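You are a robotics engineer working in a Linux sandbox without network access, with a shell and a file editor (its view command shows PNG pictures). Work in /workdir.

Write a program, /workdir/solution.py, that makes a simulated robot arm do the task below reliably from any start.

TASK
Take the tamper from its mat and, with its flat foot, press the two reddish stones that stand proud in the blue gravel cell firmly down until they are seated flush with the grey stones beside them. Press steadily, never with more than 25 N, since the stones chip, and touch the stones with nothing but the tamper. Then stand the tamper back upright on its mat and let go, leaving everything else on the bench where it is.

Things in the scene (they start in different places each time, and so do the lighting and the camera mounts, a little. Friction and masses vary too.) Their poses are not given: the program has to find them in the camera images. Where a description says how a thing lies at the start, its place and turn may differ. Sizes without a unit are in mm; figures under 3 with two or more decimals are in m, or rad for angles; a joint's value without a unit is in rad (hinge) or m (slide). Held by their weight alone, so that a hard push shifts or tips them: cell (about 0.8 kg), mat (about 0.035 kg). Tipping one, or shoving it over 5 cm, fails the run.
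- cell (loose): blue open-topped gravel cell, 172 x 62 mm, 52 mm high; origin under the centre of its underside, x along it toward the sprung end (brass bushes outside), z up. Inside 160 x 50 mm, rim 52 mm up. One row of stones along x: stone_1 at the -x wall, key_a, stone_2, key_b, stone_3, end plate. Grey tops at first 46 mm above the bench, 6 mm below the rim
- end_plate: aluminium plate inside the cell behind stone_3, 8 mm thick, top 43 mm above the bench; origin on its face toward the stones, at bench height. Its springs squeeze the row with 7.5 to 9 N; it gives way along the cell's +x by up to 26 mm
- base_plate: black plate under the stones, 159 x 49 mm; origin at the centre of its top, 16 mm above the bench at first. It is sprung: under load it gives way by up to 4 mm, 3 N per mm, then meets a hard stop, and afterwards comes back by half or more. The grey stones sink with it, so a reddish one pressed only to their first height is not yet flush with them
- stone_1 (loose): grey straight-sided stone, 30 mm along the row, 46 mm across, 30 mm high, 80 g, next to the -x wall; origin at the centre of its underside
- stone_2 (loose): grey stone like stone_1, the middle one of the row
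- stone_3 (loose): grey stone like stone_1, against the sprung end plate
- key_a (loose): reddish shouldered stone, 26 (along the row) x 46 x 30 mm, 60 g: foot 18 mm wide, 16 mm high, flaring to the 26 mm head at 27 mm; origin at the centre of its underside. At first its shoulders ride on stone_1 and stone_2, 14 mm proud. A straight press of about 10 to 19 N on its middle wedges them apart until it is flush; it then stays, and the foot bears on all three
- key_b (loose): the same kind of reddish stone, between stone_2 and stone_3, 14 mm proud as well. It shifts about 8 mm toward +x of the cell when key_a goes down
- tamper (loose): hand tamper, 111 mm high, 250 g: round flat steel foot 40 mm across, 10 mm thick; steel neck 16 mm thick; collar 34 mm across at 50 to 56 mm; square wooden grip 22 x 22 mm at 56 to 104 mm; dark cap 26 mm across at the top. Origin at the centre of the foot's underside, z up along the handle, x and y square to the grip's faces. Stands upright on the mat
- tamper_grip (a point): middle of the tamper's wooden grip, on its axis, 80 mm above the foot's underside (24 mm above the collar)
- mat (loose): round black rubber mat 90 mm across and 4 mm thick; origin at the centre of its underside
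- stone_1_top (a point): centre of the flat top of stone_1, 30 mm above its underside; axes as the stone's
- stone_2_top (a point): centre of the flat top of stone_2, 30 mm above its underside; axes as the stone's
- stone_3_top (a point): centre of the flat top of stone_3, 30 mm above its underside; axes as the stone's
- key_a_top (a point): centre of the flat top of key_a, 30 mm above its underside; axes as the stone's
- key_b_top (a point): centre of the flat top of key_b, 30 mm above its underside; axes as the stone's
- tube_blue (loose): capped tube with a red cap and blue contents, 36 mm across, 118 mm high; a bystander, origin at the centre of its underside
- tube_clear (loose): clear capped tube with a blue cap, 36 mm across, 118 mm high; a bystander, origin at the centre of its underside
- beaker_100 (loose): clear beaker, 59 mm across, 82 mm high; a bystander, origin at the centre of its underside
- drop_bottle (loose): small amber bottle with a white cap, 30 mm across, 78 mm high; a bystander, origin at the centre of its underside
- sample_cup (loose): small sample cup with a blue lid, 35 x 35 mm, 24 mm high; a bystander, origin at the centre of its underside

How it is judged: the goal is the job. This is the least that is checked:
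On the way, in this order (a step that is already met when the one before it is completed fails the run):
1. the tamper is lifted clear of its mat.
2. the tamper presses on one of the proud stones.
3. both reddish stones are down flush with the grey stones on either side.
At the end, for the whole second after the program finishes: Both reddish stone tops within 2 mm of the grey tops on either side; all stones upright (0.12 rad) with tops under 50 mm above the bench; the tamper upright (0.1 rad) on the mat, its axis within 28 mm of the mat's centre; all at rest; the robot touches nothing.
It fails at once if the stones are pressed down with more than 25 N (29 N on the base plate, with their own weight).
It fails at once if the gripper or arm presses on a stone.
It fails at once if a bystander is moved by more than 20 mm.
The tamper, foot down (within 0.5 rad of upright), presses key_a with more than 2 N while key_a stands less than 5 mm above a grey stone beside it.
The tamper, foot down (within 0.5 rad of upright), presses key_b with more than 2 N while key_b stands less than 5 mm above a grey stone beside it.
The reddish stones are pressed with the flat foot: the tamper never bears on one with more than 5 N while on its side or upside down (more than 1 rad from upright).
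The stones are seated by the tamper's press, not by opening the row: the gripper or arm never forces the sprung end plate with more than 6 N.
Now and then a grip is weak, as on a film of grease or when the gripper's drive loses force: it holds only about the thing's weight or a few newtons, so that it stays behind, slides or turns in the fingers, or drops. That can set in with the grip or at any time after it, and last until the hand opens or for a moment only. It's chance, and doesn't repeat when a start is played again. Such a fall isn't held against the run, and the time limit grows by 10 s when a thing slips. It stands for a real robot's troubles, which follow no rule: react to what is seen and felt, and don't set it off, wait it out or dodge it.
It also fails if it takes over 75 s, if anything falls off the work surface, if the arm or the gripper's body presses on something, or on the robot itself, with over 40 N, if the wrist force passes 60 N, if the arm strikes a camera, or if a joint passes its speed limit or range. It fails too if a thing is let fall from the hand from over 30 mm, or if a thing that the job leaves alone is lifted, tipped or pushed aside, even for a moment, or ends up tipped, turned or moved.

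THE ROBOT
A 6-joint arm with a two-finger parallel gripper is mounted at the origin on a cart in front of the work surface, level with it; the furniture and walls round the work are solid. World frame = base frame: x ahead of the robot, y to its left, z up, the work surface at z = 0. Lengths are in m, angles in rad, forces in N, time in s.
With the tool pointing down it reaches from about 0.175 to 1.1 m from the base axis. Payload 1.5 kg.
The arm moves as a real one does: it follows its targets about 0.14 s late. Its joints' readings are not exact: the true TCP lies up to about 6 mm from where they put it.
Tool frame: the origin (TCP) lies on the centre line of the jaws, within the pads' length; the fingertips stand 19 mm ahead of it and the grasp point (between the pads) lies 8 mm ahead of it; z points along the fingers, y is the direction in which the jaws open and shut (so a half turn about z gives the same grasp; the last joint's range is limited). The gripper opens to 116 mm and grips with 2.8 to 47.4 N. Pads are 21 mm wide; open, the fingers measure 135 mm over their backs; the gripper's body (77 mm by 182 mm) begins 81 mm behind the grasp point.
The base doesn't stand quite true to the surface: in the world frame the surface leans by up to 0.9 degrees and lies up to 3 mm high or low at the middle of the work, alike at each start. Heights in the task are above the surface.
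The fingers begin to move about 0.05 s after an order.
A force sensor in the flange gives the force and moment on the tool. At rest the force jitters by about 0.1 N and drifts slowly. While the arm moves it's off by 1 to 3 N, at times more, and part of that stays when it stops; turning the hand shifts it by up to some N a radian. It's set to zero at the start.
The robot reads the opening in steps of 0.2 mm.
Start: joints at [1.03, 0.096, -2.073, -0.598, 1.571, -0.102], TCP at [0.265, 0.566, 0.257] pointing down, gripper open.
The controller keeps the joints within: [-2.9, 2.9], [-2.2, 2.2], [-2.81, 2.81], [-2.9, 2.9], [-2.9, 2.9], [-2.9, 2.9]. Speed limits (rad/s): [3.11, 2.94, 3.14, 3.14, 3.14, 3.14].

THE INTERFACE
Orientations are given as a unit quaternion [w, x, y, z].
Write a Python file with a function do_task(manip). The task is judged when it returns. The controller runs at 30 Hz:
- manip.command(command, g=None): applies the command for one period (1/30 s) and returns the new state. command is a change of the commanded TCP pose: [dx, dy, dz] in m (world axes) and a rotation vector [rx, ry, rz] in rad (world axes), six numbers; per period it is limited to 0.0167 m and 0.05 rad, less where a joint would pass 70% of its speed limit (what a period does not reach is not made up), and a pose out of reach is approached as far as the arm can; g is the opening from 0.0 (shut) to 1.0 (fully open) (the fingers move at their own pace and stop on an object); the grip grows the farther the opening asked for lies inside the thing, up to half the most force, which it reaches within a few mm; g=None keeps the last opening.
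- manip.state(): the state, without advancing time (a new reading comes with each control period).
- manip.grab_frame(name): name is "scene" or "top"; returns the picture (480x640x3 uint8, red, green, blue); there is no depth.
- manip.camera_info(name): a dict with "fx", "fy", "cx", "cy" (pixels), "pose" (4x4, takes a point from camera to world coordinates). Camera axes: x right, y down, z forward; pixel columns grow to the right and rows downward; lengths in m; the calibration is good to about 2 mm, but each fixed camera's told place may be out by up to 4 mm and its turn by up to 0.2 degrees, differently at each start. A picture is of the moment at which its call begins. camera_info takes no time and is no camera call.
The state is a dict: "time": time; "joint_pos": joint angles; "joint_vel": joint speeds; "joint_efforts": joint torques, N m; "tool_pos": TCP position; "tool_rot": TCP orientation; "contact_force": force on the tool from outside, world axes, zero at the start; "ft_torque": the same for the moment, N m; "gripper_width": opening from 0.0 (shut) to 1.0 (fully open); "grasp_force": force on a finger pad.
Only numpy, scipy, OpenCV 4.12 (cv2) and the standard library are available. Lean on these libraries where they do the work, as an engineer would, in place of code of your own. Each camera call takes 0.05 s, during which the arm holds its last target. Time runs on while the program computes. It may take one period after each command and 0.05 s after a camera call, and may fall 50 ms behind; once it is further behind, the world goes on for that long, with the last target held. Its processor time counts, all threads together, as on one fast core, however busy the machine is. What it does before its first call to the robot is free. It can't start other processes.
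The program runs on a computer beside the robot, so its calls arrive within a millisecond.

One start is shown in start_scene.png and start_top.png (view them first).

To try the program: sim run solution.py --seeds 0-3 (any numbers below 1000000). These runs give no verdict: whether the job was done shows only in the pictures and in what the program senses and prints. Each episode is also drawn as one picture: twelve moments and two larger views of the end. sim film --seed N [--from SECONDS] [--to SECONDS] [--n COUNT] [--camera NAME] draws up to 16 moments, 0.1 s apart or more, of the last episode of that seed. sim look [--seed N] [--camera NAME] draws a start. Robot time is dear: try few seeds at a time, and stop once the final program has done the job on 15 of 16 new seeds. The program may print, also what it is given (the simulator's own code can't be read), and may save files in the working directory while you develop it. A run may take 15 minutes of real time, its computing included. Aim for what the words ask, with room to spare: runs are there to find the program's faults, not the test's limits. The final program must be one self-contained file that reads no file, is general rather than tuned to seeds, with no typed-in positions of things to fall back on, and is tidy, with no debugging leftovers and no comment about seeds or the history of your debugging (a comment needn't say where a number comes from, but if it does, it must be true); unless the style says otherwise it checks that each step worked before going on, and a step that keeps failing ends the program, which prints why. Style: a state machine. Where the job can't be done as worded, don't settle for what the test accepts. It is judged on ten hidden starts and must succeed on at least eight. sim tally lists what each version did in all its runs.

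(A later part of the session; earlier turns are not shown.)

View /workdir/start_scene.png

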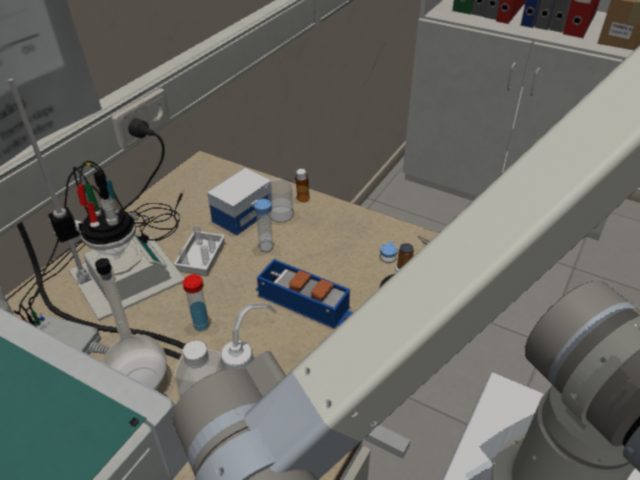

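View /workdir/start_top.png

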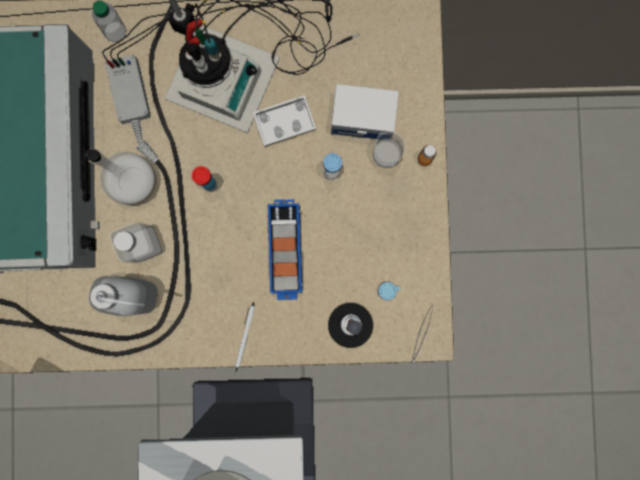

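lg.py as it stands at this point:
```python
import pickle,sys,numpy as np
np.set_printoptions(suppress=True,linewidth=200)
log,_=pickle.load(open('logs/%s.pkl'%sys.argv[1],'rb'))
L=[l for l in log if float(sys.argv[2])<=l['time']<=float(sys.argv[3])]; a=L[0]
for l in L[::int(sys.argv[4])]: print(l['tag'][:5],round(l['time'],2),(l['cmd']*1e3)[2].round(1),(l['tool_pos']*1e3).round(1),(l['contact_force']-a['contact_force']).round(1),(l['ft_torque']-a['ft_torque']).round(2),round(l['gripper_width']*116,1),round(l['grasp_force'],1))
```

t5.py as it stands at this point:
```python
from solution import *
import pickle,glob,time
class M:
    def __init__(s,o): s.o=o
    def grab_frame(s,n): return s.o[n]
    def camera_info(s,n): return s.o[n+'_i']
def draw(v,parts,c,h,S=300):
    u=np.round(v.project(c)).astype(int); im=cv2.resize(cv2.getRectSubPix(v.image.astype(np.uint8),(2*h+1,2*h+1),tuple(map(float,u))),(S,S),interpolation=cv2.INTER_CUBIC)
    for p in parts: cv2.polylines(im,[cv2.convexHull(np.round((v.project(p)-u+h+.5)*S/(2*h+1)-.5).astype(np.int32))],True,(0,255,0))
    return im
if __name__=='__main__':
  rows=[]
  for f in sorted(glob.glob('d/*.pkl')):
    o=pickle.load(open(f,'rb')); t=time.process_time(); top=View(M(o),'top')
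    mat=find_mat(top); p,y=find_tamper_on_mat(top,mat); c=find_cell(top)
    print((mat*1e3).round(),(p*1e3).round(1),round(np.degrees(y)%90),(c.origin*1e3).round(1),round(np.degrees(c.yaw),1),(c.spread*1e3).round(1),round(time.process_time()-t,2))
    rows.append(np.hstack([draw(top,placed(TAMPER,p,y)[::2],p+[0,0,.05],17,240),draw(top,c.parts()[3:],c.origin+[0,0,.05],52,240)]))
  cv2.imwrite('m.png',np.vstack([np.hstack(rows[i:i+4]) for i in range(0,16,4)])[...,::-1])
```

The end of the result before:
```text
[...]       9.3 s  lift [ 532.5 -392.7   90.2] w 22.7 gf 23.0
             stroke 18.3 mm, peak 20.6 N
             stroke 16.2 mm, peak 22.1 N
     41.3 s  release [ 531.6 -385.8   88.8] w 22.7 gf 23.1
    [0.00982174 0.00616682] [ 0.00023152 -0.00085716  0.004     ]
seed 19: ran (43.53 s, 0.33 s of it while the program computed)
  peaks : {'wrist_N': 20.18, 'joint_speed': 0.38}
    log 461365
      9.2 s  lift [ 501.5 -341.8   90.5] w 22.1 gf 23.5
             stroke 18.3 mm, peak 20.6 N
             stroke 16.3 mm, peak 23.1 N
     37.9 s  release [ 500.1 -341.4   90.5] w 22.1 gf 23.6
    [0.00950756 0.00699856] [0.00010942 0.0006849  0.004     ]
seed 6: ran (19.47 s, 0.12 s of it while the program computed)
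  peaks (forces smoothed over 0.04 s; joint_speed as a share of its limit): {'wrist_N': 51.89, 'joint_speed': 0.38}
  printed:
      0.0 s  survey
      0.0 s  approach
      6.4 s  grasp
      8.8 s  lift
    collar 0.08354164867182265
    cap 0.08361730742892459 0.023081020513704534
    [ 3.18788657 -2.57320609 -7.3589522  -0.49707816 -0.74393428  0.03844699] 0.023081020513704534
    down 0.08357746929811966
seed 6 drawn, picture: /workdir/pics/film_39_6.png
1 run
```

```bash
cd /workdir; grep -A32 "^seed 16: " r.txt; python3 lg.py 456273 8.2 10.6 3; echo;  python3 lg.py 456273 36.5 39.5 2;  grep -A19 "^seed 12: " r.txt; python3 lg.py 463010 14 45 12; sim film --seed 6 --from 9 --to 19.4 --n 12
```

View /workdir/pics/film_39_6.png

```text
seed 16: ran (49.94 s, 0.24 s of it while the program computed)
  peaks (forces smoothed over 0.04 s; joint_speed as a share of its limit): {'wrist_N': 21.83, 'joint_speed': 0.52}
  printed:
    log 456273
      0.0 s  survey [264.8 565.7 256.7] w 115.9 gf 0.0
      0.0 s  approach [264.8 565.7 256.7] w 115.9 gf 0.0
      5.8 s  grasp [ 391.7 -218.2   92.8] w 56.1 gf 0.0
      8.7 s  lift [ 395.6 -217.3   90.6] w 21.9 gf 11.3
             the tamper stayed behind
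     10.4 s  grasp [ 396.9 -218.2   91.7] w 40.0 gf 0.0
     12.1 s  lift [ 396.  -217.4   91.1] w 21.9 gf 7.4
             the tamper stayed behind
     13.7 s  grasp [ 395.9 -217.3   90.9] w 40.0 gf 0.0
     15.4 s  lift [ 395.6 -217.4   90.5] w 21.9 gf 23.7
     16.9 s  carry [ 396.5 -218.   229.3] w 21.9 gf 23.7
     20.8 s  press [488.1 -36.6 145.3] w 21.9 gf 23.7
             stroke 18.2 mm, peak 20.2 N
     28.0 s  withdraw [488.2 -36.5 127.1] w 21.9 gf 23.7
     29.2 s  carry [486.3 -36.1 165.1] w 21.9 gf 23.7
     32.5 s  press [542.  -43.4 142.9] w 21.9 gf 23.7
             stroke 16.1 mm, peak 24.4 N
     39.0 s  withdraw [544.3 -43.9 126.8] w 21.9 gf 23.7
     40.3 s  put_back [541.6 -42.8 165.1] w 21.9 gf 23.7
     44.8 s  release [ 394.  -210.6   90.4] w 21.9 gf 23.8
     46.4 s  inspect [ 390.8 -208.1  143.5] w 56.1 gf 0.0
    [0.00985606 0.00727254] [0.00031413 0.00017825 0.004     ]
    WEAK 8.7 13.7 100
seed 17: ran (41.17 s, 0.37 s of it while the program computed)
  peaks (forces smoothed over 0.04 s; joint_speed as a share of its limit): {'wrist_N': 19.6, 'joint_speed': 0.37}
  printed:
    log 478868
      0.0 s  survey [264.8 565.7 256.7] w 115.9 gf 0.0
      0.0 s  approach [264.8 565.7 256.7] w 115.9 gf 0.0
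grasp 8.22 90.0 [ 395.6 -217.2   90.6] [0. 0. 0.] [0. 0. 0.] 25.6 0.0
grasp 8.32 90.0 [ 395.7 -217.2   90.7] [-0.8 -0.1  0.5] [-0.02  0.21  0.01] 22.7 0.4
grasp 8.43 90.0 [ 395.7 -217.2   90.6] [-0.7  0.5 -0.9] [ 0.02  0.19 -0.01] 22.1 23.3
grasp 8.53 90.0 [ 395.7 -217.2   90.6] [-1.   0.3 -0.9] [ 0.01  0.19 -0.02] 22.1 23.3
grasp 8.62 90.0 [ 395.6 -217.3   90.6] [-0.8  0.2 -0.2] [-0.06  0.28  0.01] 21.9 11.5
lift@ 8.72 90.3 [ 395.6 -217.3   90.6] [-0.8  0.1 -0.4] [-0.06  0.28  0.01] 21.9 11.3
lift@ 8.82 93.5 [ 395.6 -217.3   90.6] [-0.5 -0.3  0.9] [-0.08  0.21  0.01] 21.9 11.3
lift@ 8.93 97.8 [ 395.3 -217.    91.3] [ 1.3 -0.1 -1.5] [ 0.01 -0.27 -0.01] 21.9 11.3
lift@ 9.03 100.0 [ 395.4 -217.1   95.3] [ 0.4  0.8 -1.3] [-0.02  0.01  0.  ] 21.9 11.3
lift@ 9.12 100.0 [ 395.7 -217.3   99.3] [-0.9  0.3 -1. ] [-0.07  0.32 -0.  ] 21.9 11.3
lift@ 9.22 100.0 [ 395.8 -217.4  100.8] [-1.   0.1 -1.1] [-0.07  0.3   0.01] 21.9 11.3
lift@ 9.32 100.0 [ 395.8 -217.4  100.8] [-0.4 -0.2 -0.2] [-0.08  0.23  0.01] 21.9 11.3
lift@ 9.43 100.0 [ 395.8 -217.4  100.8] [-0.4 -0.1 -0.5] [-0.07  0.23  0.  ] 21.9 11.3
lift@ 9.53 97.8 [ 395.7 -217.4  100.8] [-0.5 -0.1 -0.3] [-0.09  0.24 -0.  ] 21.9 11.3
lift@ 9.62 93.5 [ 395.7 -217.3  100.4] [0.  0.5 0.8] [-0.03  0.13  0.  ] 21.9 11.3
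lift@ 9.72 90.3 [ 396.3 -217.8   98. ] [-2.8  0.3  0.8] [-0.12  0.63 -0.  ] 22.1 11.3
lift@ 9.82 90.0 [ 396.4 -217.9   93.7] [-1.2 -0.3  0.7] [-0.11  0.48  0.01] 21.9 11.3
lift@ 9.93 90.0 [ 396.4 -217.9   91.5] [-1.2 -0.2  1.3] [-0.09  0.4   0.01] 21.9 11.3
lift@ 10.03 90.0 [ 396.6 -218.    91.4] [ 0.3  0.5 -0. ] [-0.01 -0.02 -0.  ] 22.4 0.0
lift@ 10.12 90.0 [ 396.9 -218.2   91.7] [ 0.3 -0.1  0. ] [-0.01 -0.02 -0.01] 32.0 0.0
lift@ 10.22 90.0 [ 396.9 -218.2   91.7] [ 0.1 -0.  -0. ] [-0.   -0.01 -0.01] 39.0 0.0
lift@ 10.32 90.0 [ 396.9 -218.2   91.7] [0.2 0.2 0.1] [-0.01 -0.02 -0.01] 39.8 0.0
grasp 10.43 90.0 [ 396.9 -218.2   91.7] [0.1 0.2 0.2] [-0.02 -0.01  0.  ] 40.0 0.0
grasp 10.53 90.0 [ 396.9 -218.2   91.7] [0.1 0.1 0.1] [-0.02  0.   -0.01] 40.0 0.0

press 36.52 127.5 [544.1 -43.8 133.2] [0. 0. 0.] [0. 0. 0.] 21.9 23.7
press 36.59 127.3 [544.2 -43.8 133. ] [ 0.2 -0.1  0. ] [ 0.   -0.03 -0.01] 21.9 23.7
press 36.66 127.1 [544.2 -43.8 132.9] [ 0.2 -0.  -0.3] [-0.01 -0.05  0.01] 21.9 23.7
press 36.73 127.0 [544.3 -43.8 132.7] [0.1 0.3 0.2] [-0.01 -0.04  0.  ] 21.9 23.7
press 36.79 126.8 [544.3 -43.8 132.6] [0.4 0.4 0.2] [ 0.01 -0.09 -0.  ] 21.9 23.7
press 36.86 126.7 [544.3 -43.8 132.4] [ 0.5  0.6 -0.4] [ 0.   -0.08 -0.  ] 21.9 23.7
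press 36.92 126.5 [544.4 -43.8 132.3] [0.1 0.1 0.2] [-0.   -0.07  0.  ] 21.9 23.7
press 36.99 126.3 [544.4 -43.8 132.1] [ 0.4  0.2 -0.1] [-0.01 -0.13 -0.  ] 21.9 23.7
press 37.06 126.2 [544.5 -43.8 132. ] [0.1 0.3 0.2] [-0.02 -0.11  0.  ] 21.9 23.7
press 37.12 126.0 [544.5 -43.8 131.8] [0.6 0.5 0.1] [-0.01 -0.15  0.01] 21.9 23.7
press 37.19 125.9 [544.6 -43.8 131.7] [0.5 0.1 0.1] [-0.02 -0.16  0.  ] 21.9 23.7
press 37.26 125.7 [544.6 -43.8 131.5] [0.2 0.3 0.4] [-0.02 -0.11 -0.02] 21.9 23.7
press 37.33 125.5 [544.6 -43.9 131.4] [0.1 0.2 1. ] [-0.01 -0.    0.01] 21.9 23.7
press 37.39 125.4 [544.6 -43.9 131.2] [0.6 0.1 0.3] [-0.03 -0.1   0.  ] 21.9 23.7
press 37.46 125.3 [544.7 -43.9 131.1] [0.7 0.1 0.1] [-0.03 -0.16 -0.  ] 21.9 23.7
press 37.52 125.1 [544.7 -43.9 130.9] [0.5 0.3 0.4] [-0.   -0.16  0.01] 21.9 23.7
press 37.59 125.0 [544.7 -43.9 130.8] [0.6 0.2 0.6] [-0.02 -0.15  0.  ] 21.9 23.7
press 37.66 124.8 [544.8 -43.9 130.6] [ 0.2 -0.1  1.3] [-0.01 -0.12  0.  ] 21.9 23.7
press 37.73 124.7 [544.8 -43.9 130.5] [0.9 0.1 0.4] [-0.04 -0.24 -0.01] 21.9 23.7
press 37.79 124.5 [544.9 -43.9 130.4] [ 0.9 -0.3  0.4] [-0.02 -0.21  0.  ] 21.9 23.7
press 37.86 124.4 [544.9 -43.9 130.2] [ 0.7 -0.   1.1] [-0.03 -0.2   0.01] 21.9 23.7
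press 37.92 124.3 [544.9 -43.9 130.1] [ 1.8 -0.5 -1.6] [-0.05 -0.38  0.  ] 21.9 23.7
press 37.99 124.1 [544.8 -43.9 129.6] [ 3.9 -0.4 -5.3] [-0.11 -1.17 -0.01] 21.9 23.7
press 38.06 124.0 [544.1 -43.8 128.6] [ 3.8 -0.9 -6.1] [-0.37 -0.91 -0.02] 21.9 23.7
press 38.12 123.8 [544.  -43.8 128.3] [ 3.3 -1.  -3. ] [-0.31 -0.78  0.01] 21.9 23.7
press 38.19 123.7 [544.  -43.8 128.2] [ 3.8 -1.3 -2.2] [-0.32 -0.84 -0.  ] 21.9 23.7
press 38.26 123.6 [544.  -43.8 128. ] [ 2.7 -0.9 -1.8] [-0.31 -0.58 -0.  ] 21.9 23.7
press 38.33 123.4 [544.1 -43.8 127.8] [ 2.6 -0.9 -1. ] [-0.31 -0.56  0.  ] 21.9 23.7
press 38.39 123.3 [544.1 -43.8 127.6] [ 2.4 -0.9 -0.6] [-0.31 -0.53  0.01] 21.9 23.7
press 38.46 123.1 [544.1 -43.8 127.4] [ 2.3 -1.   0.1] [-0.31 -0.49 -0.  ] 21.9 23.7
press 38.52 123.0 [544.1 -43.8 127.2] [ 2.2 -1.2  0.8] [-0.31 -0.43  0.01] 21.9 23.7
press 38.59 122.9 [544.1 -43.8 127. ] [ 2.2 -1.   1.3] [-0.28 -0.4   0.01] 21.9 23.7
press 38.66 122.7 [544.2 -43.8 126.8] [ 0.7 -0.8  4.3] [-0.26 -0.08  0.01] 21.9 23.7
press 38.73 122.7 [544.3 -43.8 126.8] [-0.8 -0.7  7.3] [-0.22  0.37  0.02] 21.9 23.7
press 38.79 122.7 [544.3 -43.9 126.8] [-1.1 -0.5  8.6] [-0.15  0.56  0.02] 21.9 23.7
press 38.86 122.7 [544.3 -43.9 126.8] [-1.5 -0.1  8.9] [-0.12  0.61  0.02] 21.9 23.7
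press 38.92 122.7 [544.3 -43.9 126.8] [-1.5 -0.2  8.8] [-0.12  0.64  0.04] 21.9 23.7
press 38.99 122.7 [544.3 -43.9 126.8] [-1.5 -0.2  8.9] [-0.12  0.63  0.02] 21.9 23.7
withd 39.06 122.8 [544.3 -43.9 126.8] [-1.4 -0.5  8.6] [-0.13  0.64  0.03] 21.9 23.7
withd 39.12 123.5 [544.3 -43.9 126.8] [-1.5 -0.4  9.1] [-0.12  0.64  0.03] 21.9 23.7
withd 39.19 124.8 [544.3 -43.9 126.8] [-1.4 -0.4  8.7] [-0.12  0.61  0.03] 21.9 23.7
withd 39.26 126.8 [544.3 -43.9 126.8] [-1.5 -0.4  8.7] [-0.13  0.64  0.02] 21.9 23.7
withd 39.33 129.1 [544.3 -43.9 126.8] [-0.6 -0.2  4.7] [-0.15  0.36  0.02] 21.9 23.7
withd 39.39 131.9 [543.8 -43.8 127.3] [ 5.1 -1.2 -4.2] [-0.32 -1.13 -0.  ] 21.9 23.7
withd 39.46 135.0 [542.  -43.4 127.7] [ 2.5 -0.3 -9.1] [-0.23 -0.53 -0.01] 21.9 23.7
seed 12: ran (49.98 s, 0.34 s of it while the program computed)
  peaks (forces smoothed over 0.04 s; joint_speed as a share of its limit): {'wrist_N': 20.15, 'joint_speed': 0.41}
  printed:
    log 463010
      0.0 s  survey [264.8 565.7 256.7] w 115.9 gf 0.0
      0.0 s  approach [264.8 565.7 256.7] w 115.9 gf 0.0
      6.2 s  grasp [ 548.2 -316.6   92.9] w 56.1 gf 0.0
      9.1 s  lift [ 551.2 -316.1   90.5] w 21.9 gf 23.7
     10.6 s  carry [ 552.3 -316.9  230.5] w 21.9 gf 23.7
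     14.8 s  press [573.8 -38.4 144.6] w 21.9 gf 23.7
             stroke 20.3 mm, peak 19.4 N
     24.6 s  withdraw [575.2 -38.6 124.3] w 21.9 gf 27.8
     26.0 s  carry [570.9 -38.2 165.2] w 21.9 gf 25.7
     29.9 s  press [626.  -52.6 135.2] w 21.9 gf 25.2
             stroke 16.5 mm, peak 22.9 N
     37.3 s  withdraw [627.9 -53.  118.7] w 21.9 gf 30.3
     38.8 s  put_back [625.8 -52.6 165.4] w 21.9 gf 27.2
     44.1 s  release [ 555.9 -316.6   83. ] w 21.9 gf 27.8
     45.7 s  inspect [ 555.  -315.9  137.9] w 56.1 gf 0.0
    [0.00775775 0.00638383] [ 0.00084865 -0.00014209  0.004     ]
carry 14.02 150.8 [573.6 -38.3 153.2] [0. 0. 0.] [0. 0. 0.] 21.9 23.7
carry 14.42 146.0 [573.6 -38.3 148.4] [-0.4 -0.  -0.2] [-0.01 -0.    0.  ] 21.9 23.7
press 14.87 141.5 [574.1 -38.4 143.9] [-3.9  0.6  7.7] [ 0.09  1.02 -0.01] 21.9 23.7
press 15.27 139.3 [574.3 -38.5 142.3] [-4. -0. 11.] [ 0.07  1.03 -0.  ] 21.9 23.7
press 15.67 137.6 [574.3 -38.5 141.4] [-4.   0.2 13.5] [-0.02  1.   -0.01] 21.9 23.7
press 16.07 136.3 [573.8 -38.4 140.3] [-3.1  0.  13.3] [-0.    0.77 -0.02] 21.9 23.7
press 16.47 135.0 [573.5 -38.3 139.3] [-2.2  0.1 13.6] [ 0.    0.58 -0.01] 21.9 23.7
press 16.87 133.7 [573.4 -38.3 138.2] [-1.5  0.2 13.8] [ 0.02  0.46 -0.01] 21.9 23.7
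press 17.27 132.4 [573.3 -38.3 137. ] [-1.5  0.2 13.4] [ 0.02  0.37 -0.  ] 21.9 23.7
press 17.67 131.2 [573.2 -38.3 135.8] [-1.2  0.1 13.5] [ 0.03  0.3  -0.01] 21.9 23.7
press 18.07 129.9 [573.2 -38.3 134.6] [-1.3  0.2 13.4] [ 0.03  0.24 -0.01] 21.9 23.7
press 18.47 128.7 [573.2 -38.3 133.5] [-2.1  0.3 15.2] [-0.01  0.45 -0.01] 21.9 24.4
press 18.87 127.7 [573.3 -38.3 132.7] [-1.4  0.  15. ] [-0.02  0.31  0.  ] 21.9 25.0
press 19.27 126.8 [573.4 -38.3 132. ] [-0.9 -0.1 15.3] [-0.08  0.24 -0.01] 21.9 25.2
press 19.67 126.0 [573.6 -38.3 131.3] [-0.9  0.1 16.4] [-0.07  0.2  -0.02] 21.9 25.3
press 20.07 125.2 [573.7 -38.4 130.6] [-0.4  0.1 15.6] [-0.09  0.08 -0.01] 21.9 25.4
press 20.47 124.5 [573.9 -38.4 130. ] [-0.8  0.1 16.8] [-0.1   0.2  -0.02] 21.9 25.6
press 20.87 123.8 [574.1 -38.4 129.5] [-1.   0.5 16.4] [-0.09  0.13 -0.02] 21.9 25.6
press 21.27 123.1 [574.2 -38.5 128.9] [-0.7  0.1 16.8] [-0.09  0.15 -0.01] 21.9 25.6
press 21.67 122.4 [574.4 -38.5 128.4] [-0.7 -0.  17. ] [-0.08  0.15 -0.02] 21.9 25.7
press 22.07 121.8 [574.5 -38.5 127.8] [-0.1 -0.1 16.9] [-0.13 -0.03 -0.02] 21.9 25.9
press 22.47 121.1 [574.6 -38.5 127.2] [ 0.1 -0.1 17.5] [-0.16 -0.15 -0.02] 21.9 26.1
press 22.87 120.6 [574.7 -38.6 126.7] [ 1.  -0.2 17.2] [-0.17 -0.3   0.  ] 21.9 26.3
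press 23.27 120.1 [574.8 -38.6 126.1] [ 1.  -0.4 17.8] [-0.18 -0.38 -0.  ] 21.9 26.5
press 23.67 119.6 [575.  -38.6 125.6] [ 1.5 -0.5 17.8] [-0.21 -0.51  0.01] 21.9 26.7
press 24.07 119.2 [575.1 -38.6 125. ] [ 2.1 -0.4 18.2] [-0.23 -0.69 -0.01] 21.9 27.1
press 24.47 119.0 [575.2 -38.6 124.3] [ 3.3 -0.8 18.9] [-0.28 -0.99  0.  ] 21.9 27.7
withd 24.87 122.8 [575.2 -38.6 124.3] [ 3.5 -0.9 18.7] [-0.28 -1.08  0.01] 21.9 27.8
withd 25.27 140.8 [568.5 -37.4 130.5] [-0.3  0.4 -0.8] [-0.01 -0.03 -0.  ] 21.9 25.7
withd 25.67 159.9 [570.4 -37.8 154.5] [-0.8  0.8 -0.1] [-0.02 -0.05 -0.02] 21.9 25.7
carry 26.07 166.0 [571.1 -38.6 166.4] [-0.8  0.5 -0.8] [-0.01  0.01 -0.02] 21.9 25.7
carry 26.47 166.0 [619.2 -50.8 169.8] [ 0.5 -0.2 -0.3] [-0.04 -0.14 -0.01] 21.9 25.7
carry 26.87 166.0 [626.  -52.6 167.8] [-0.7  0.  -0.3] [-0.   -0.01 -0.01] 21.9 25.7
carry 27.27 164.4 [625.8 -52.6 166.4] [-0.1  0.1  0. ] [-0.01 -0.02 -0.03] 21.9 25.7
carry 27.67 159.6 [626.6 -52.7 162.6] [-0.5  0.  -0. ] [-0.02 -0.02 -0.02] 21.9 25.7
carry 28.07 154.8 [627.  -52.8 158.2] [-0.6 -0.3 -0.4] [0.01 0.   0.01] 21.9 25.7
carry 28.47 150.0 [626.  -52.6 152.5] [-0.3 -0.2  0.1] [ 0.    0.   -0.01] 21.9 25.7
carry 28.87 145.2 [625.9 -52.6 147.6] [-0.1  0.2 -0.2] [-0.02 -0.   -0.01] 21.9 25.7
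carry 29.27 140.4 [625.9 -52.6 142.8] [ 0.2 -0.1  0.1] [-0.    0.   -0.01] 21.9 25.7
carry 29.67 135.6 [625.9 -52.6 138. ] [-0.3 -0.  -0.4] [-0.   -0.02 -0.01] 21.9 25.7
press 30.12 131.7 [626.5 -52.7 134.3] [-5.3  0.2  9.9] [ 0.05  1.44 -0.02] 21.9 26.3
press 30.52 129.8 [626.6 -52.7 133.4] [-4.8  0.7 12.6] [ 0.1   1.2  -0.01] 21.9 26.5
press 30.92 128.3 [626.4 -52.7 132.6] [-3.1  0.6 13.1] [ 0.08  0.72 -0.02] 21.9 26.5
press 31.32 126.9 [626.2 -52.7 131.5] [-3.3  0.7 14.5] [ 0.09  0.79 -0.02] 21.9 26.7
press 31.72 125.7 [626.2 -52.6 130.8] [-1.8  0.1 13.6] [ 0.02  0.4  -0.01] 21.9 26.8
press 32.12 124.6 [626.3 -52.7 130. ] [-1.5  0.3 14.8] [ 0.01  0.33 -0.02] 21.9 27.0
press 32.52 123.5 [626.4 -52.7 129.1] [-0.8 -0.3 14.2] [-0.04  0.13 -0.01] 21.9 27.1
press 32.92 122.5 [626.6 -52.7 128.2] [-1.2  0.1 15.2] [-0.04  0.27 -0.02] 21.9 27.3
press 33.32 121.6 [626.8 -52.8 127.5] [-1.2  0.1 15. ] [-0.01  0.28 -0.02] 21.9 27.2
press 33.72 120.6 [626.9 -52.8 126.7] [-0.9  0.  15.4] [-0.08  0.1  -0.01] 21.9 27.5
press 34.12 119.8 [627.1 -52.8 125.9] [ 0.1  0.  16. ] [-0.1   0.01 -0.  ] 21.9 27.6
press 34.52 118.9 [627.3 -52.9 125.2] [ 0.2 -0.3 15.4] [-0.12 -0.15  0.  ] 21.9 27.6
press 34.92 118.1 [627.5 -52.9 124.5] [-0.1 -0.3 16.6] [-0.12 -0.06  0.  ] 21.9 27.8
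press 35.32 117.3 [627.7 -52.9 123.8] [ 0.4 -0.8 16.2] [-0.15 -0.22 -0.  ] 21.9 27.8
press 35.72 116.5 [627.9 -53.  123. ] [ 1.4 -0.4 16.3] [-0.2  -0.42  0.01] 21.9 28.0
press 36.12 115.9 [628.  -53.  122.2] [ 1.8 -0.7 17.9] [-0.22 -0.53  0.  ] 21.9 28.4
press 36.52 115.3 [627.5 -52.9 120. ] [ 3.8 -0.5 13.3] [-0.19 -0.98 -0.  ] 21.9 27.2
press 36.92 114.8 [627.4 -52.9 118.9] [ 6.8 -0.7 17.2] [-0.27 -1.73  0.02] 21.9 27.8
press 37.32 114.7 [627.9 -53.  118.7] [ 2.4 -0.1 22.6] [-0.11 -0.45 -0.02] 21.9 30.3
withd 37.72 124.1 [627.3 -52.9 119. ] [ 6.2 -0.9 12.6] [-0.28 -1.56  0.02] 21.9 29.2
withd 38.12 143.8 [622.  -51.9 133.1] [-0.8  0.6 -0.7] [-0.   -0.02 -0.01] 21.9 27.2
withd 38.52 161.5 [625.5 -52.5 157.1] [-0.1 -0.3 -0.4] [-0.02 -0.02  0.  ] 21.9 27.2
put_b 38.92 177.7 [625.4 -52.5 167.2] [-0.5 -0.5 -1.2] [-0.   -0.04 -0.  ] 21.9 27.1
put_b 39.32 241.0 [626.4 -52.7 229.3] [ 0.1 -0.8  0.4] [-0.   -0.01 -0.02] 21.9 27.2
put_b 39.72 241.0 [619.  -93.1 244.9] [-0.4  0.3  0.3] [ 0.06 -0.04 -0.02] 21.9 27.1
put_b 40.12 241.0 [ 580.2 -224.1  244.2] [-0.4  0.7 -0.8] [-0.05  0.03 -0.02] 21.9 27.1
put_b 40.52 234.4 [ 555.5 -313.2  243.1] [-0.2 -1.3  0.4] [-0.13  0.02 -0.01] 21.9 27.2
put_b 40.92 141.3 [ 559.4 -318.1  181.8] [-0.6  0.2  0.8] [ 0.    0.01 -0.02] 21.9 27.0
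put_b 41.32 110.0 [ 557.2 -316.5  112.6] [-0.3  0.4 -0.4] [ 0.    0.03 -0.02] 21.9 27.0
put_b 41.72 109.2 [ 556.4 -315.9  111.7] [-0.3  0.2 -0.1] [-0.    0.01 -0.02] 21.9 27.0
put_b 42.12 104.4 [ 555.9 -315.7  106.9] [-0.5  0.3 -0.2] [-0.02 -0.03 -0.01] 21.9 27.0
put_b 42.52 99.6 [ 555.8 -315.9  102. ] [-0.8  0.2  0.2] [ 0.   -0.02 -0.01] 21.9 27.0
put_b 42.92 94.8 [ 555.6 -316.3   97.2] [-0.4 -0.2 -0.3] [-0.01 -0.   -0.  ] 21.9 27.0
put_b 43.32 90.0 [ 555.6 -316.3   92.4] [-0.3 -0.3 -0.3] [ 0.01 -0.01 -0.01] 21.9 27.0
put_b 43.72 85.2 [ 555.6 -316.3   87.6] [-0.  -0.1 -0.1] [ 0.    0.01 -0.01] 21.9 27.0
put_b 44.12 80.4 [ 555.7 -316.4   83. ] [-2.1  2.   7. ] [ 0.44  0.6  -0.06] 21.9 26.7
relea 44.52 83.0 [ 556.1 -316.6   83. ] [-0.7  2.6  8.7] [ 0.48  0.31 -0.05] 22.4 5.4
relea 44.92 83.0 [ 555.9 -316.5   82.8] [-0.1  0.3  2.2] [-0.02 -0.01 -0.01] 55.7 0.0
picture: /workdir/pics/part_0_6.png
```

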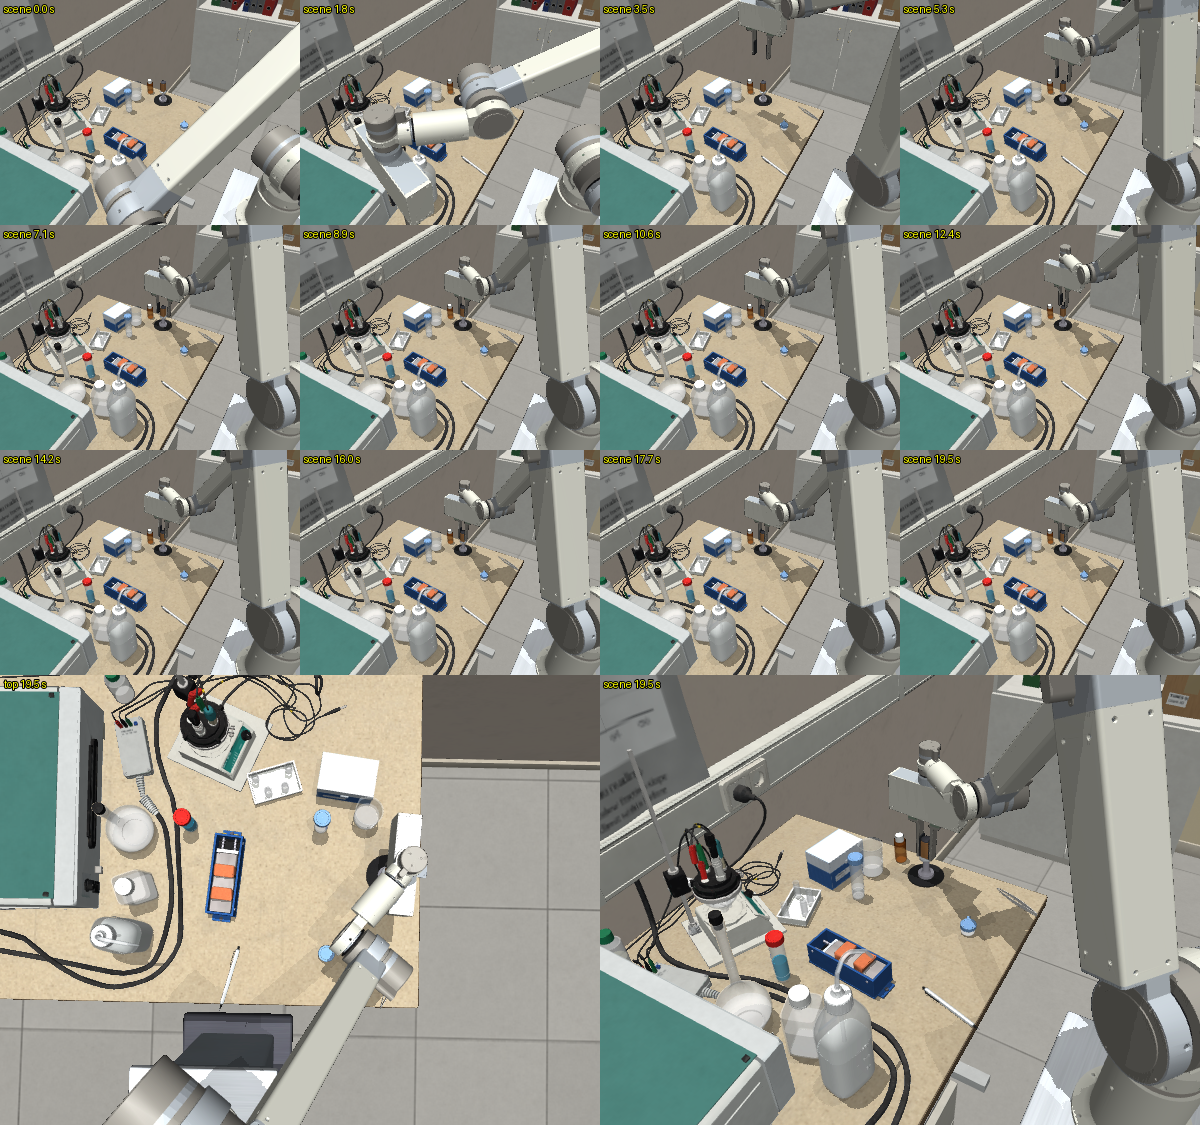

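View /workdir/pics/part_0_6.png

```bash
cd /workdir; cat > t6.py <<'E'
from t5 import *
import sys
rows=[]
def V(p): return View(M({'c':p[2],'c_i':p[3]}),'c')
for n in "463010 453642 456273 459079 457108 451273".split():
    log,pics=pickle.load(open('logs/%s.pkl'%n,'rb')); r=[]
    c=find_cell(V(pics[0]))
    for p in pics:
        if p[1]=='scene': r.append(draw(V(p),[],c.origin+[0,0,.06],48,320))
    rows.append(np.vstack(r))
cv2.imwrite('m.png',np.hstack(rows)[...,::-1])
E
python3 t6.py
```

View /workdir/m.png

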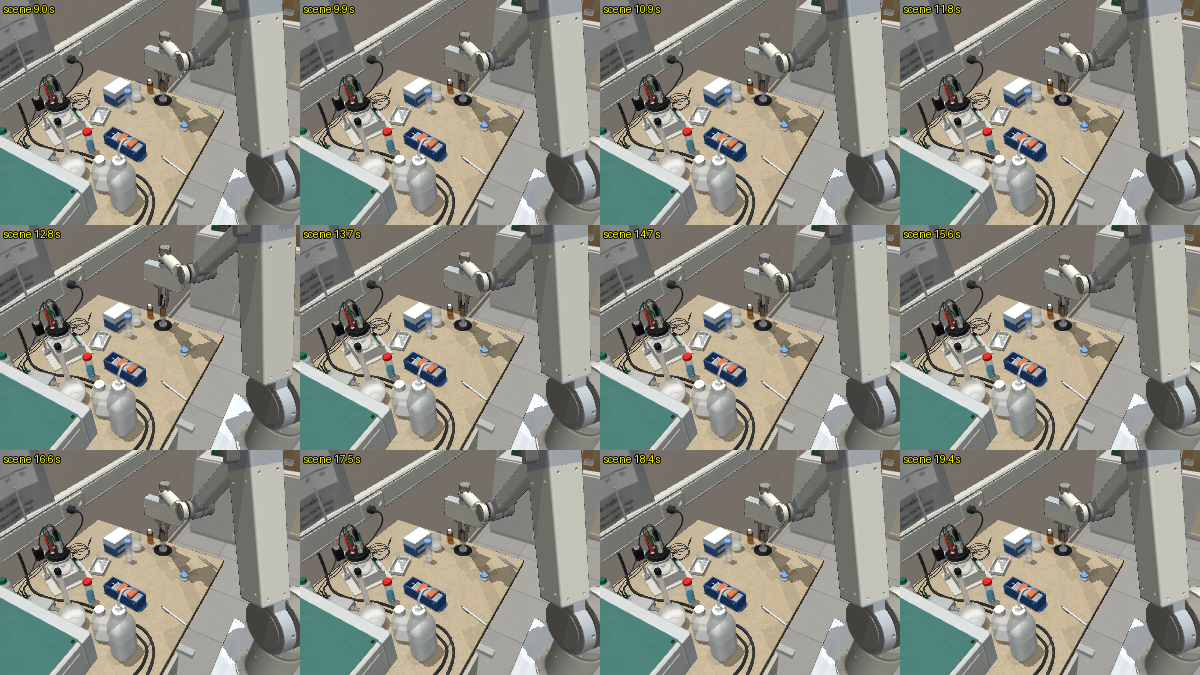

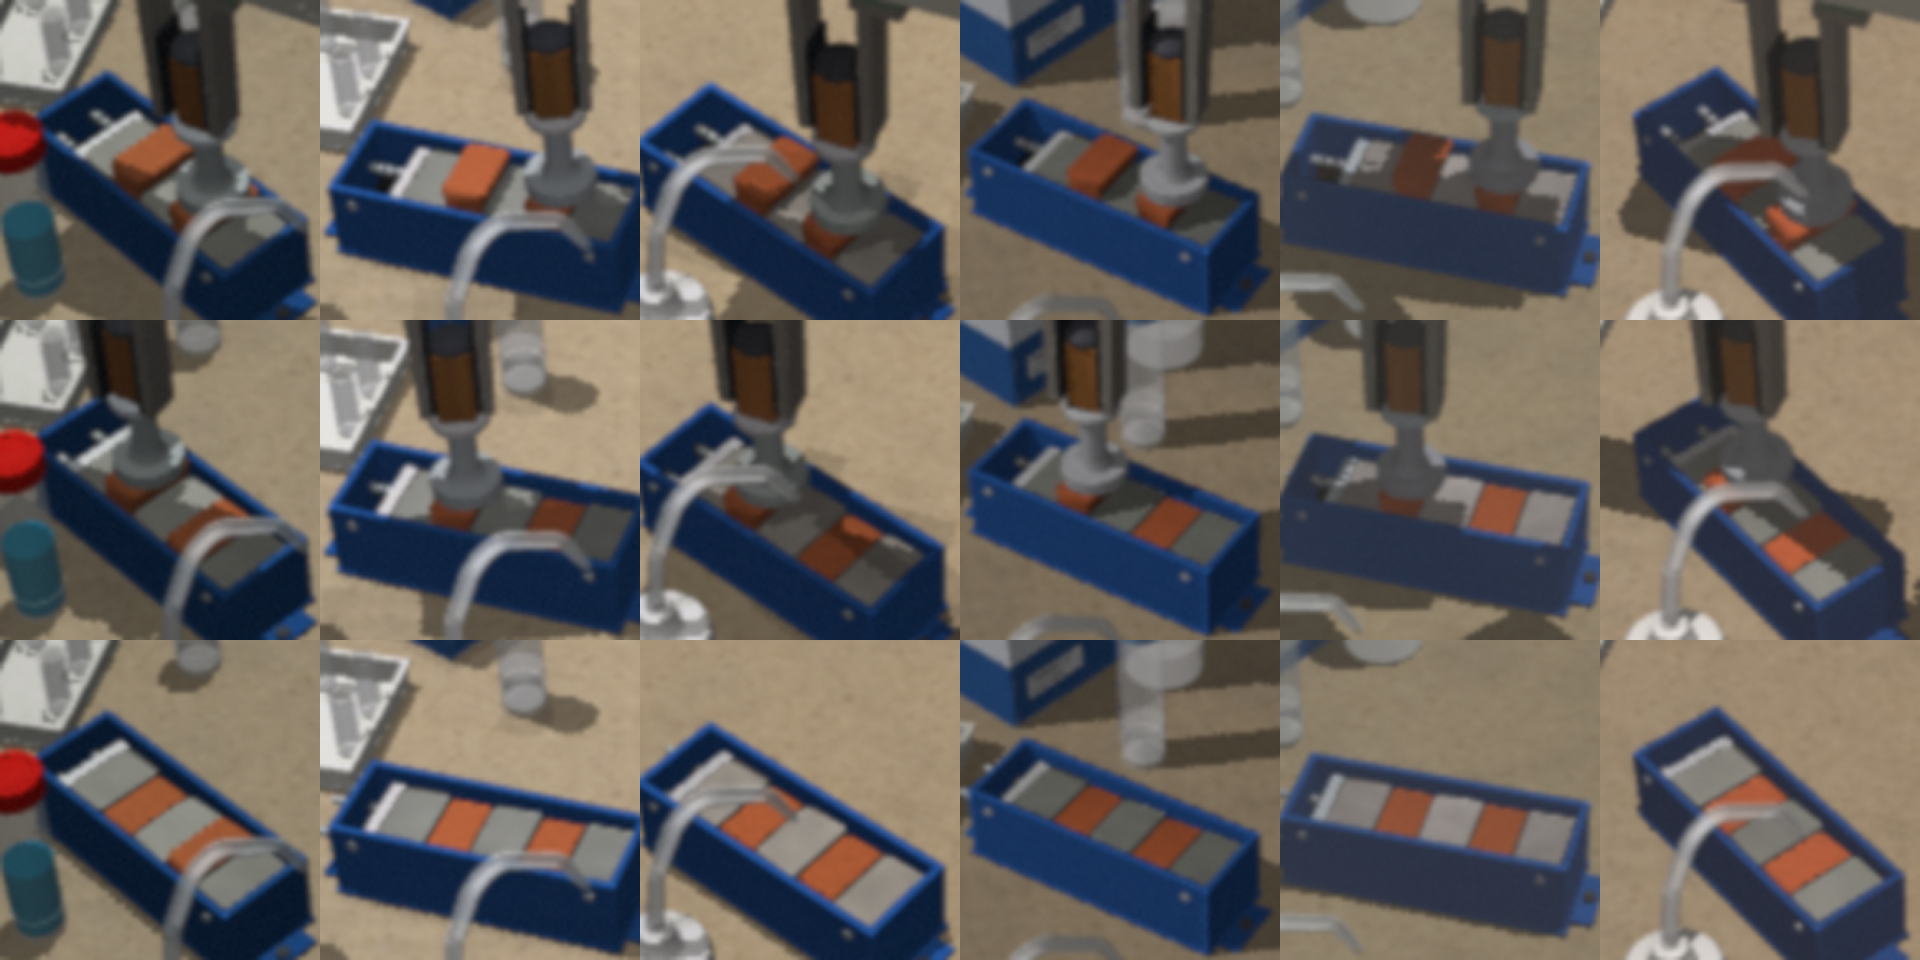

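```bash
cd /workdir; cat solution.py > inj.py; cat >> inj.py <<'E'
def lift(self):
    arm=self.arm; z=arm.target[2]
    zero=arm.hold(.6,width=24.5*MM)
    c=arm.touch_down(zero,z-.03,.008); arm.step((c+.0015-arm.target[2])*UP); arm.hold(1.0); arm.hold(.3,width=23*MM)
    for i in range(100): arm.step(.02*DT*UP)
    zero=arm.hold(.5); _L.grab_frame('scene')
    for i in range(150):
        arm.step(-.012*DT*UP)
        if arm.wrench[2]-zero[2]>8: arm.step(.004*UP); break
    arm.hold(.5,width=.05)
Job.lift=lift
E
cat wrap.txt >> inj.py; sim run inj.py --seeds 6; python3 lg.py 466003 9.8 11.8 2;python3 lg.py 466003 9.8 22 8 | tail -n +8
```

```text
seed 6: ran (22.67 s, 0.24 s of it while the program computed)
  peaks (forces smoothed over 0.04 s; joint_speed as a share of its limit): {'wrist_N': 14.97, 'joint_speed': 0.38}
  printed:
    log 466003
      0.0 s  survey [264.8 565.7 256.7] w 115.9 gf 0.0
      0.0 s  approach [264.8 565.7 256.7] w 115.9 gf 0.0
      6.5 s  grasp [ 576.2 -388.1   92.9] w 56.1 gf 0.0
      8.8 s  lift [ 576.3 -388.2   90.3] w 21.9 gf 23.5
    WEAK 8.9 21.2 368
seed 6 drawn, picture: /workdir/pics/film_40_6.png
1 run
lift@ 9.8 87.1 [ 576.5 -388.4   88.8] [0. 0. 0.] [0. 0. 0.] 24.4 0.0
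lift@ 9.87 86.5 [ 576.5 -388.4   88.3] [-0.5  0.4 -0.3] [-0.    0.01  0.01] 24.4 0.0
lift@ 9.93 86.0 [ 576.6 -388.4   87.9] [-0.5  0.3 -0.1] [ 0.01 -0.01  0.01] 24.4 0.0
lift@ 10.0 85.5 [ 576.6 -388.5   87.4] [-0.3  0.4 -0.4] [ 0.03 -0.01 -0.  ] 24.4 0.0
lift@ 10.07 84.9 [ 576.4 -388.3   86.8] [-0.4  0.4  0.1] [ 0.02 -0.02  0.01] 24.4 0.0
lift@ 10.13 84.4 [ 576.2 -388.1   86. ] [-0.4  0.6  0.1] [-0. -0. -0.] 24.4 0.0
lift@ 10.2 83.9 [ 576.1 -388.    85.4] [-0.3  0.2  0.1] [-0.02  0.    0.  ] 24.4 0.0
lift@ 10.27 83.3 [ 576.1 -388.1   84.9] [-0.1  0.4 -0.1] [-0.01 -0.01  0.01] 24.4 0.0
lift@ 10.33 82.8 [ 576.2 -388.1   84.4] [-0.2  0.2 -0. ] [-0.02 -0.01  0.  ] 24.4 0.0
lift@ 10.4 82.3 [ 576.2 -388.1   83.9] [-0.6  0.1  0.2] [-0.   -0.02 -0.02] 24.4 0.0
lift@ 10.47 81.7 [ 576.3 -388.2   83.5] [-2.1  1.5  4.6] [ 0.24  0.42 -0.01] 24.4 2.3
lift@ 10.53 85.0 [ 576.4 -388.4   83.5] [-3.1  2.6  7.4] [ 0.5   0.75 -0.01] 24.4 3.6
lift@ 10.6 85.0 [ 576.4 -388.4   83.5] [-3.3  2.5  7.6] [ 0.48  0.76 -0.02] 24.4 3.7
lift@ 10.67 85.0 [ 576.4 -388.3   83.5] [-3.3  2.5  7.4] [ 0.49  0.75 -0.02] 24.4 3.7
lift@ 10.73 85.0 [ 576.4 -388.4   83.5] [-3.2  2.3  7.4] [ 0.49  0.75 -0.02] 24.4 3.7
lift@ 10.8 85.0 [ 576.4 -388.4   83.5] [-3.5  2.5  7.5] [ 0.49  0.75 -0.03] 24.4 3.7
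lift@ 10.87 85.0 [ 576.4 -388.3   83.5] [-3.2  2.6  7.7] [ 0.49  0.76 -0.03] 24.4 3.7
lift@ 10.93 85.0 [ 576.4 -388.4   83.5] [-3.2  2.4  7.4] [ 0.5   0.75 -0.04] 24.4 3.7
lift@ 11.0 85.0 [ 576.4 -388.4   83.5] [-3.3  2.3  7.7] [ 0.49  0.75 -0.04] 24.4 3.7
lift@ 11.07 85.0 [ 576.4 -388.4   83.5] [-3.2  2.5  7.5] [ 0.5   0.77 -0.03] 24.4 3.7
lift@ 11.13 85.0 [ 576.4 -388.4   83.5] [-3.4  2.4  7.6] [ 0.5   0.75 -0.04] 24.4 3.7
lift@ 11.2 85.0 [ 576.4 -388.3   83.5] [-3.1  2.4  7.5] [ 0.49  0.76 -0.03] 24.4 3.7
lift@ 11.27 85.0 [ 576.4 -388.3   83.5] [-3.3  2.2  7.5] [ 0.5   0.77 -0.04] 24.4 3.7
lift@ 11.33 85.0 [ 576.4 -388.4   83.5] [-3.2  2.5  7.3] [ 0.5   0.75 -0.03] 24.4 3.7
lift@ 11.4 85.0 [ 576.4 -388.4   83.5] [-3.3  2.5  7.4] [ 0.5   0.75 -0.03] 24.4 3.7
lift@ 11.47 85.0 [ 576.4 -388.4   83.5] [-3.3  2.5  7.6] [ 0.49  0.75 -0.03] 24.4 3.7
lift@ 11.53 85.0 [ 576.4 -388.3   83.5] [-3.2  2.3  7.1] [ 0.5   0.76 -0.03] 24.4 3.7
lift@ 11.6 85.0 [ 576.3 -388.5   83.5] [-6.1  3.1 11.3] [ 0.64  1.39 -0.03] 23.6 5.7
lift@ 11.67 85.0 [ 576.2 -388.6   83.5] [-6.6  3.5 12.9] [ 0.74  1.66 -0.04] 23.3 7.1
lift@ 11.73 85.0 [ 576.2 -388.6   83.5] [-6.9  3.8 12.7] [ 0.78  1.71 -0.06] 23.3 7.6
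lift@ 11.8 85.0 [ 576.2 -388.6   83.5] [-6.7  3.7 13. ] [ 0.77  1.71 -0.06] 23.1 7.6
lift@ 11.67 85.0 [ 576.2 -388.6   83.5] [-6.6  3.5 12.9] [ 0.74  1.66 -0.04] 23.3 7.1
lift@ 11.93 87.7 [ 576.2 -388.6   83.5] [-6.8  3.1 12.2] [ 0.71  1.62 -0.05] 23.1 7.2
lift@ 12.2 93.0 [ 575.6 -387.9   87.6] [ 0.3  0.1 -0.8] [-0.   -0.12 -0.01] 23.1 0.3
lift@ 12.47 98.3 [ 575.5 -387.8   95.3] [ 0.5  0.3 -0.7] [-0.01 -0.1  -0.  ] 23.1 0.2
lift@ 12.73 103.7 [ 575.1 -387.3  100.4] [ 0.  -0.1 -1.1] [-0.02 -0.1  -0.01] 23.1 0.2
lift@ 13.0 109.0 [ 575.5 -387.6  106.2] [-0.   0.1 -1. ] [ 0.02 -0.08  0.  ] 23.1 0.2
lift@ 13.27 114.3 [ 576.6 -387.7  112.3] [-0.3  0.2 -0.7] [ 0.02 -0.   -0.01] 23.1 0.0
lift@ 13.53 119.7 [ 576.7 -387.7  117.7] [-0.2  0.4 -0.9] [ 0.01  0.01 -0.02] 23.1 0.0
lift@ 13.8 125.0 [ 576.7 -387.8  123.1] [-0.3 -0.1 -0.5] [ 0.01  0.02 -0.01] 23.1 0.0
lift@ 14.07 130.3 [ 576.7 -387.8  128.4] [-0.3  0.2 -0.8] [0.   0.02 0.01] 23.1 0.0
lift@ 14.33 135.7 [ 576.8 -387.8  133.8] [-0.3  0.4 -0.7] [0.02 0.01 0.02] 23.1 0.0
lift@ 14.6 141.0 [ 576.8 -387.8  139.1] [-0.5  0.3 -0.8] [ 0.01 -0.   -0.01] 23.1 0.0
lift@ 14.87 146.3 [ 576.8 -387.7  144.4] [-0.3  0.  -0.3] [0.02 0.   0.  ] 23.1 0.0
lift@ 15.13 151.7 [ 576.8 -387.7  149.8] [ 0.2  0.6 -0.6] [ 0.01 -0.01  0.  ] 23.1 0.0
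lift@ 15.4 151.7 [ 576.9 -387.8  152.6] [ 0.1  0.3 -0.7] [ 0.01 -0.    0.  ] 23.1 0.0
lift@ 15.72 151.3 [ 576.9 -387.8  152.6] [-0.   0.6 -0.5] [ 0.02 -0.    0.01] 23.1 0.0
lift@ 15.98 148.1 [ 576.9 -387.8  152.6] [ 0.1  0.2 -0.8] [ 0.   -0.01  0.01] 23.1 0.0
lift@ 16.25 144.9 [ 577.6 -388.4  149.9] [-0.2  0.1  0. ] [-0.01 -0.01 -0.  ] 23.1 0.0
lift@ 16.52 141.7 [ 578.2 -388.9  145.8] [-0.   0.2  0. ] [-0.01 -0.01  0.01] 23.1 0.0
lift@ 16.78 138.5 [ 577.5 -388.3  141.7] [ 0.  -0.1 -0.4] [-0.   -0.01 -0.01] 23.1 0.0
lift@ 17.05 135.3 [ 576.9 -387.8  137.8] [-0.2 -0.  -0. ] [-0.   -0.02 -0.  ] 23.1 0.0
lift@ 17.32 132.1 [ 576.8 -387.7  134.5] [-0.3  0.4 -0.4] [ 0.01  0.01 -0.  ] 23.1 0.0
lift@ 17.58 128.9 [ 576.8 -387.7  131.3] [-0.   0.3 -0.4] [0.01 0.   0.  ] 23.1 0.0
lift@ 17.85 125.7 [ 576.4 -388.3  128. ] [-0.3  0.2 -0.2] [ 0.01 -0.01  0.02] 23.1 0.0
lift@ 18.12 122.5 [ 576.4 -388.3  124.9] [-0.2 -0.2 -0.4] [-0.   -0.01  0.01] 23.1 0.0
lift@ 18.38 119.3 [ 576.4 -388.3  121.7] [-0.4  0.  -0.1] [ 0.   -0.   -0.01] 23.1 0.0
lift@ 18.65 116.1 [ 576.4 -388.3  118.5] [-0.1  0.1 -0.1] [ 0.01 -0.01 -0.01] 23.1 0.0
lift@ 18.92 112.9 [ 576.4 -388.3  115.2] [-0.4 -0.1  0.2] [-0.01 -0.02 -0.01] 23.1 0.0
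lift@ 19.18 109.7 [ 576.4 -388.3  112. ] [-0.3  0.5  0.1] [-0.01 -0.01 -0.  ] 23.1 0.0
lift@ 19.45 106.5 [ 576.4 -388.3  108.9] [0.  0.1 0.2] [-0.01 -0.01  0.  ] 23.1 0.0
lift@ 19.72 103.3 [ 576.4 -388.3  105.7] [0.1 0.2 0.6] [-0.02 -0.02  0.  ] 23.1 0.0
lift@ 19.98 100.1 [ 576.4 -388.3  102.5] [-0.4  0.5  0.4] [-0.01 -0.01  0.  ] 23.1 0.0
lift@ 20.25 96.9 [ 576.4 -388.3   99.3] [-0.2  0.4  0.2] [-0.   -0.02  0.01] 23.1 0.0
lift@ 20.52 93.7 [ 576.4 -388.3   96.1] [-0.5  0.4  0.1] [-0.01 -0.01 -0.01] 23.1 0.0
lift@ 20.78 91.7 [ 576.4 -388.3   92.9] [-0.4  0.2  0.4] [-0.01 -0.02 -0.01] 25.8 0.0
lift@ 21.05 91.7 [ 576.4 -388.3   92.4] [ 0.   0.1 -0.2] [-0.   -0.01 -0.  ] 49.4 0.0
```

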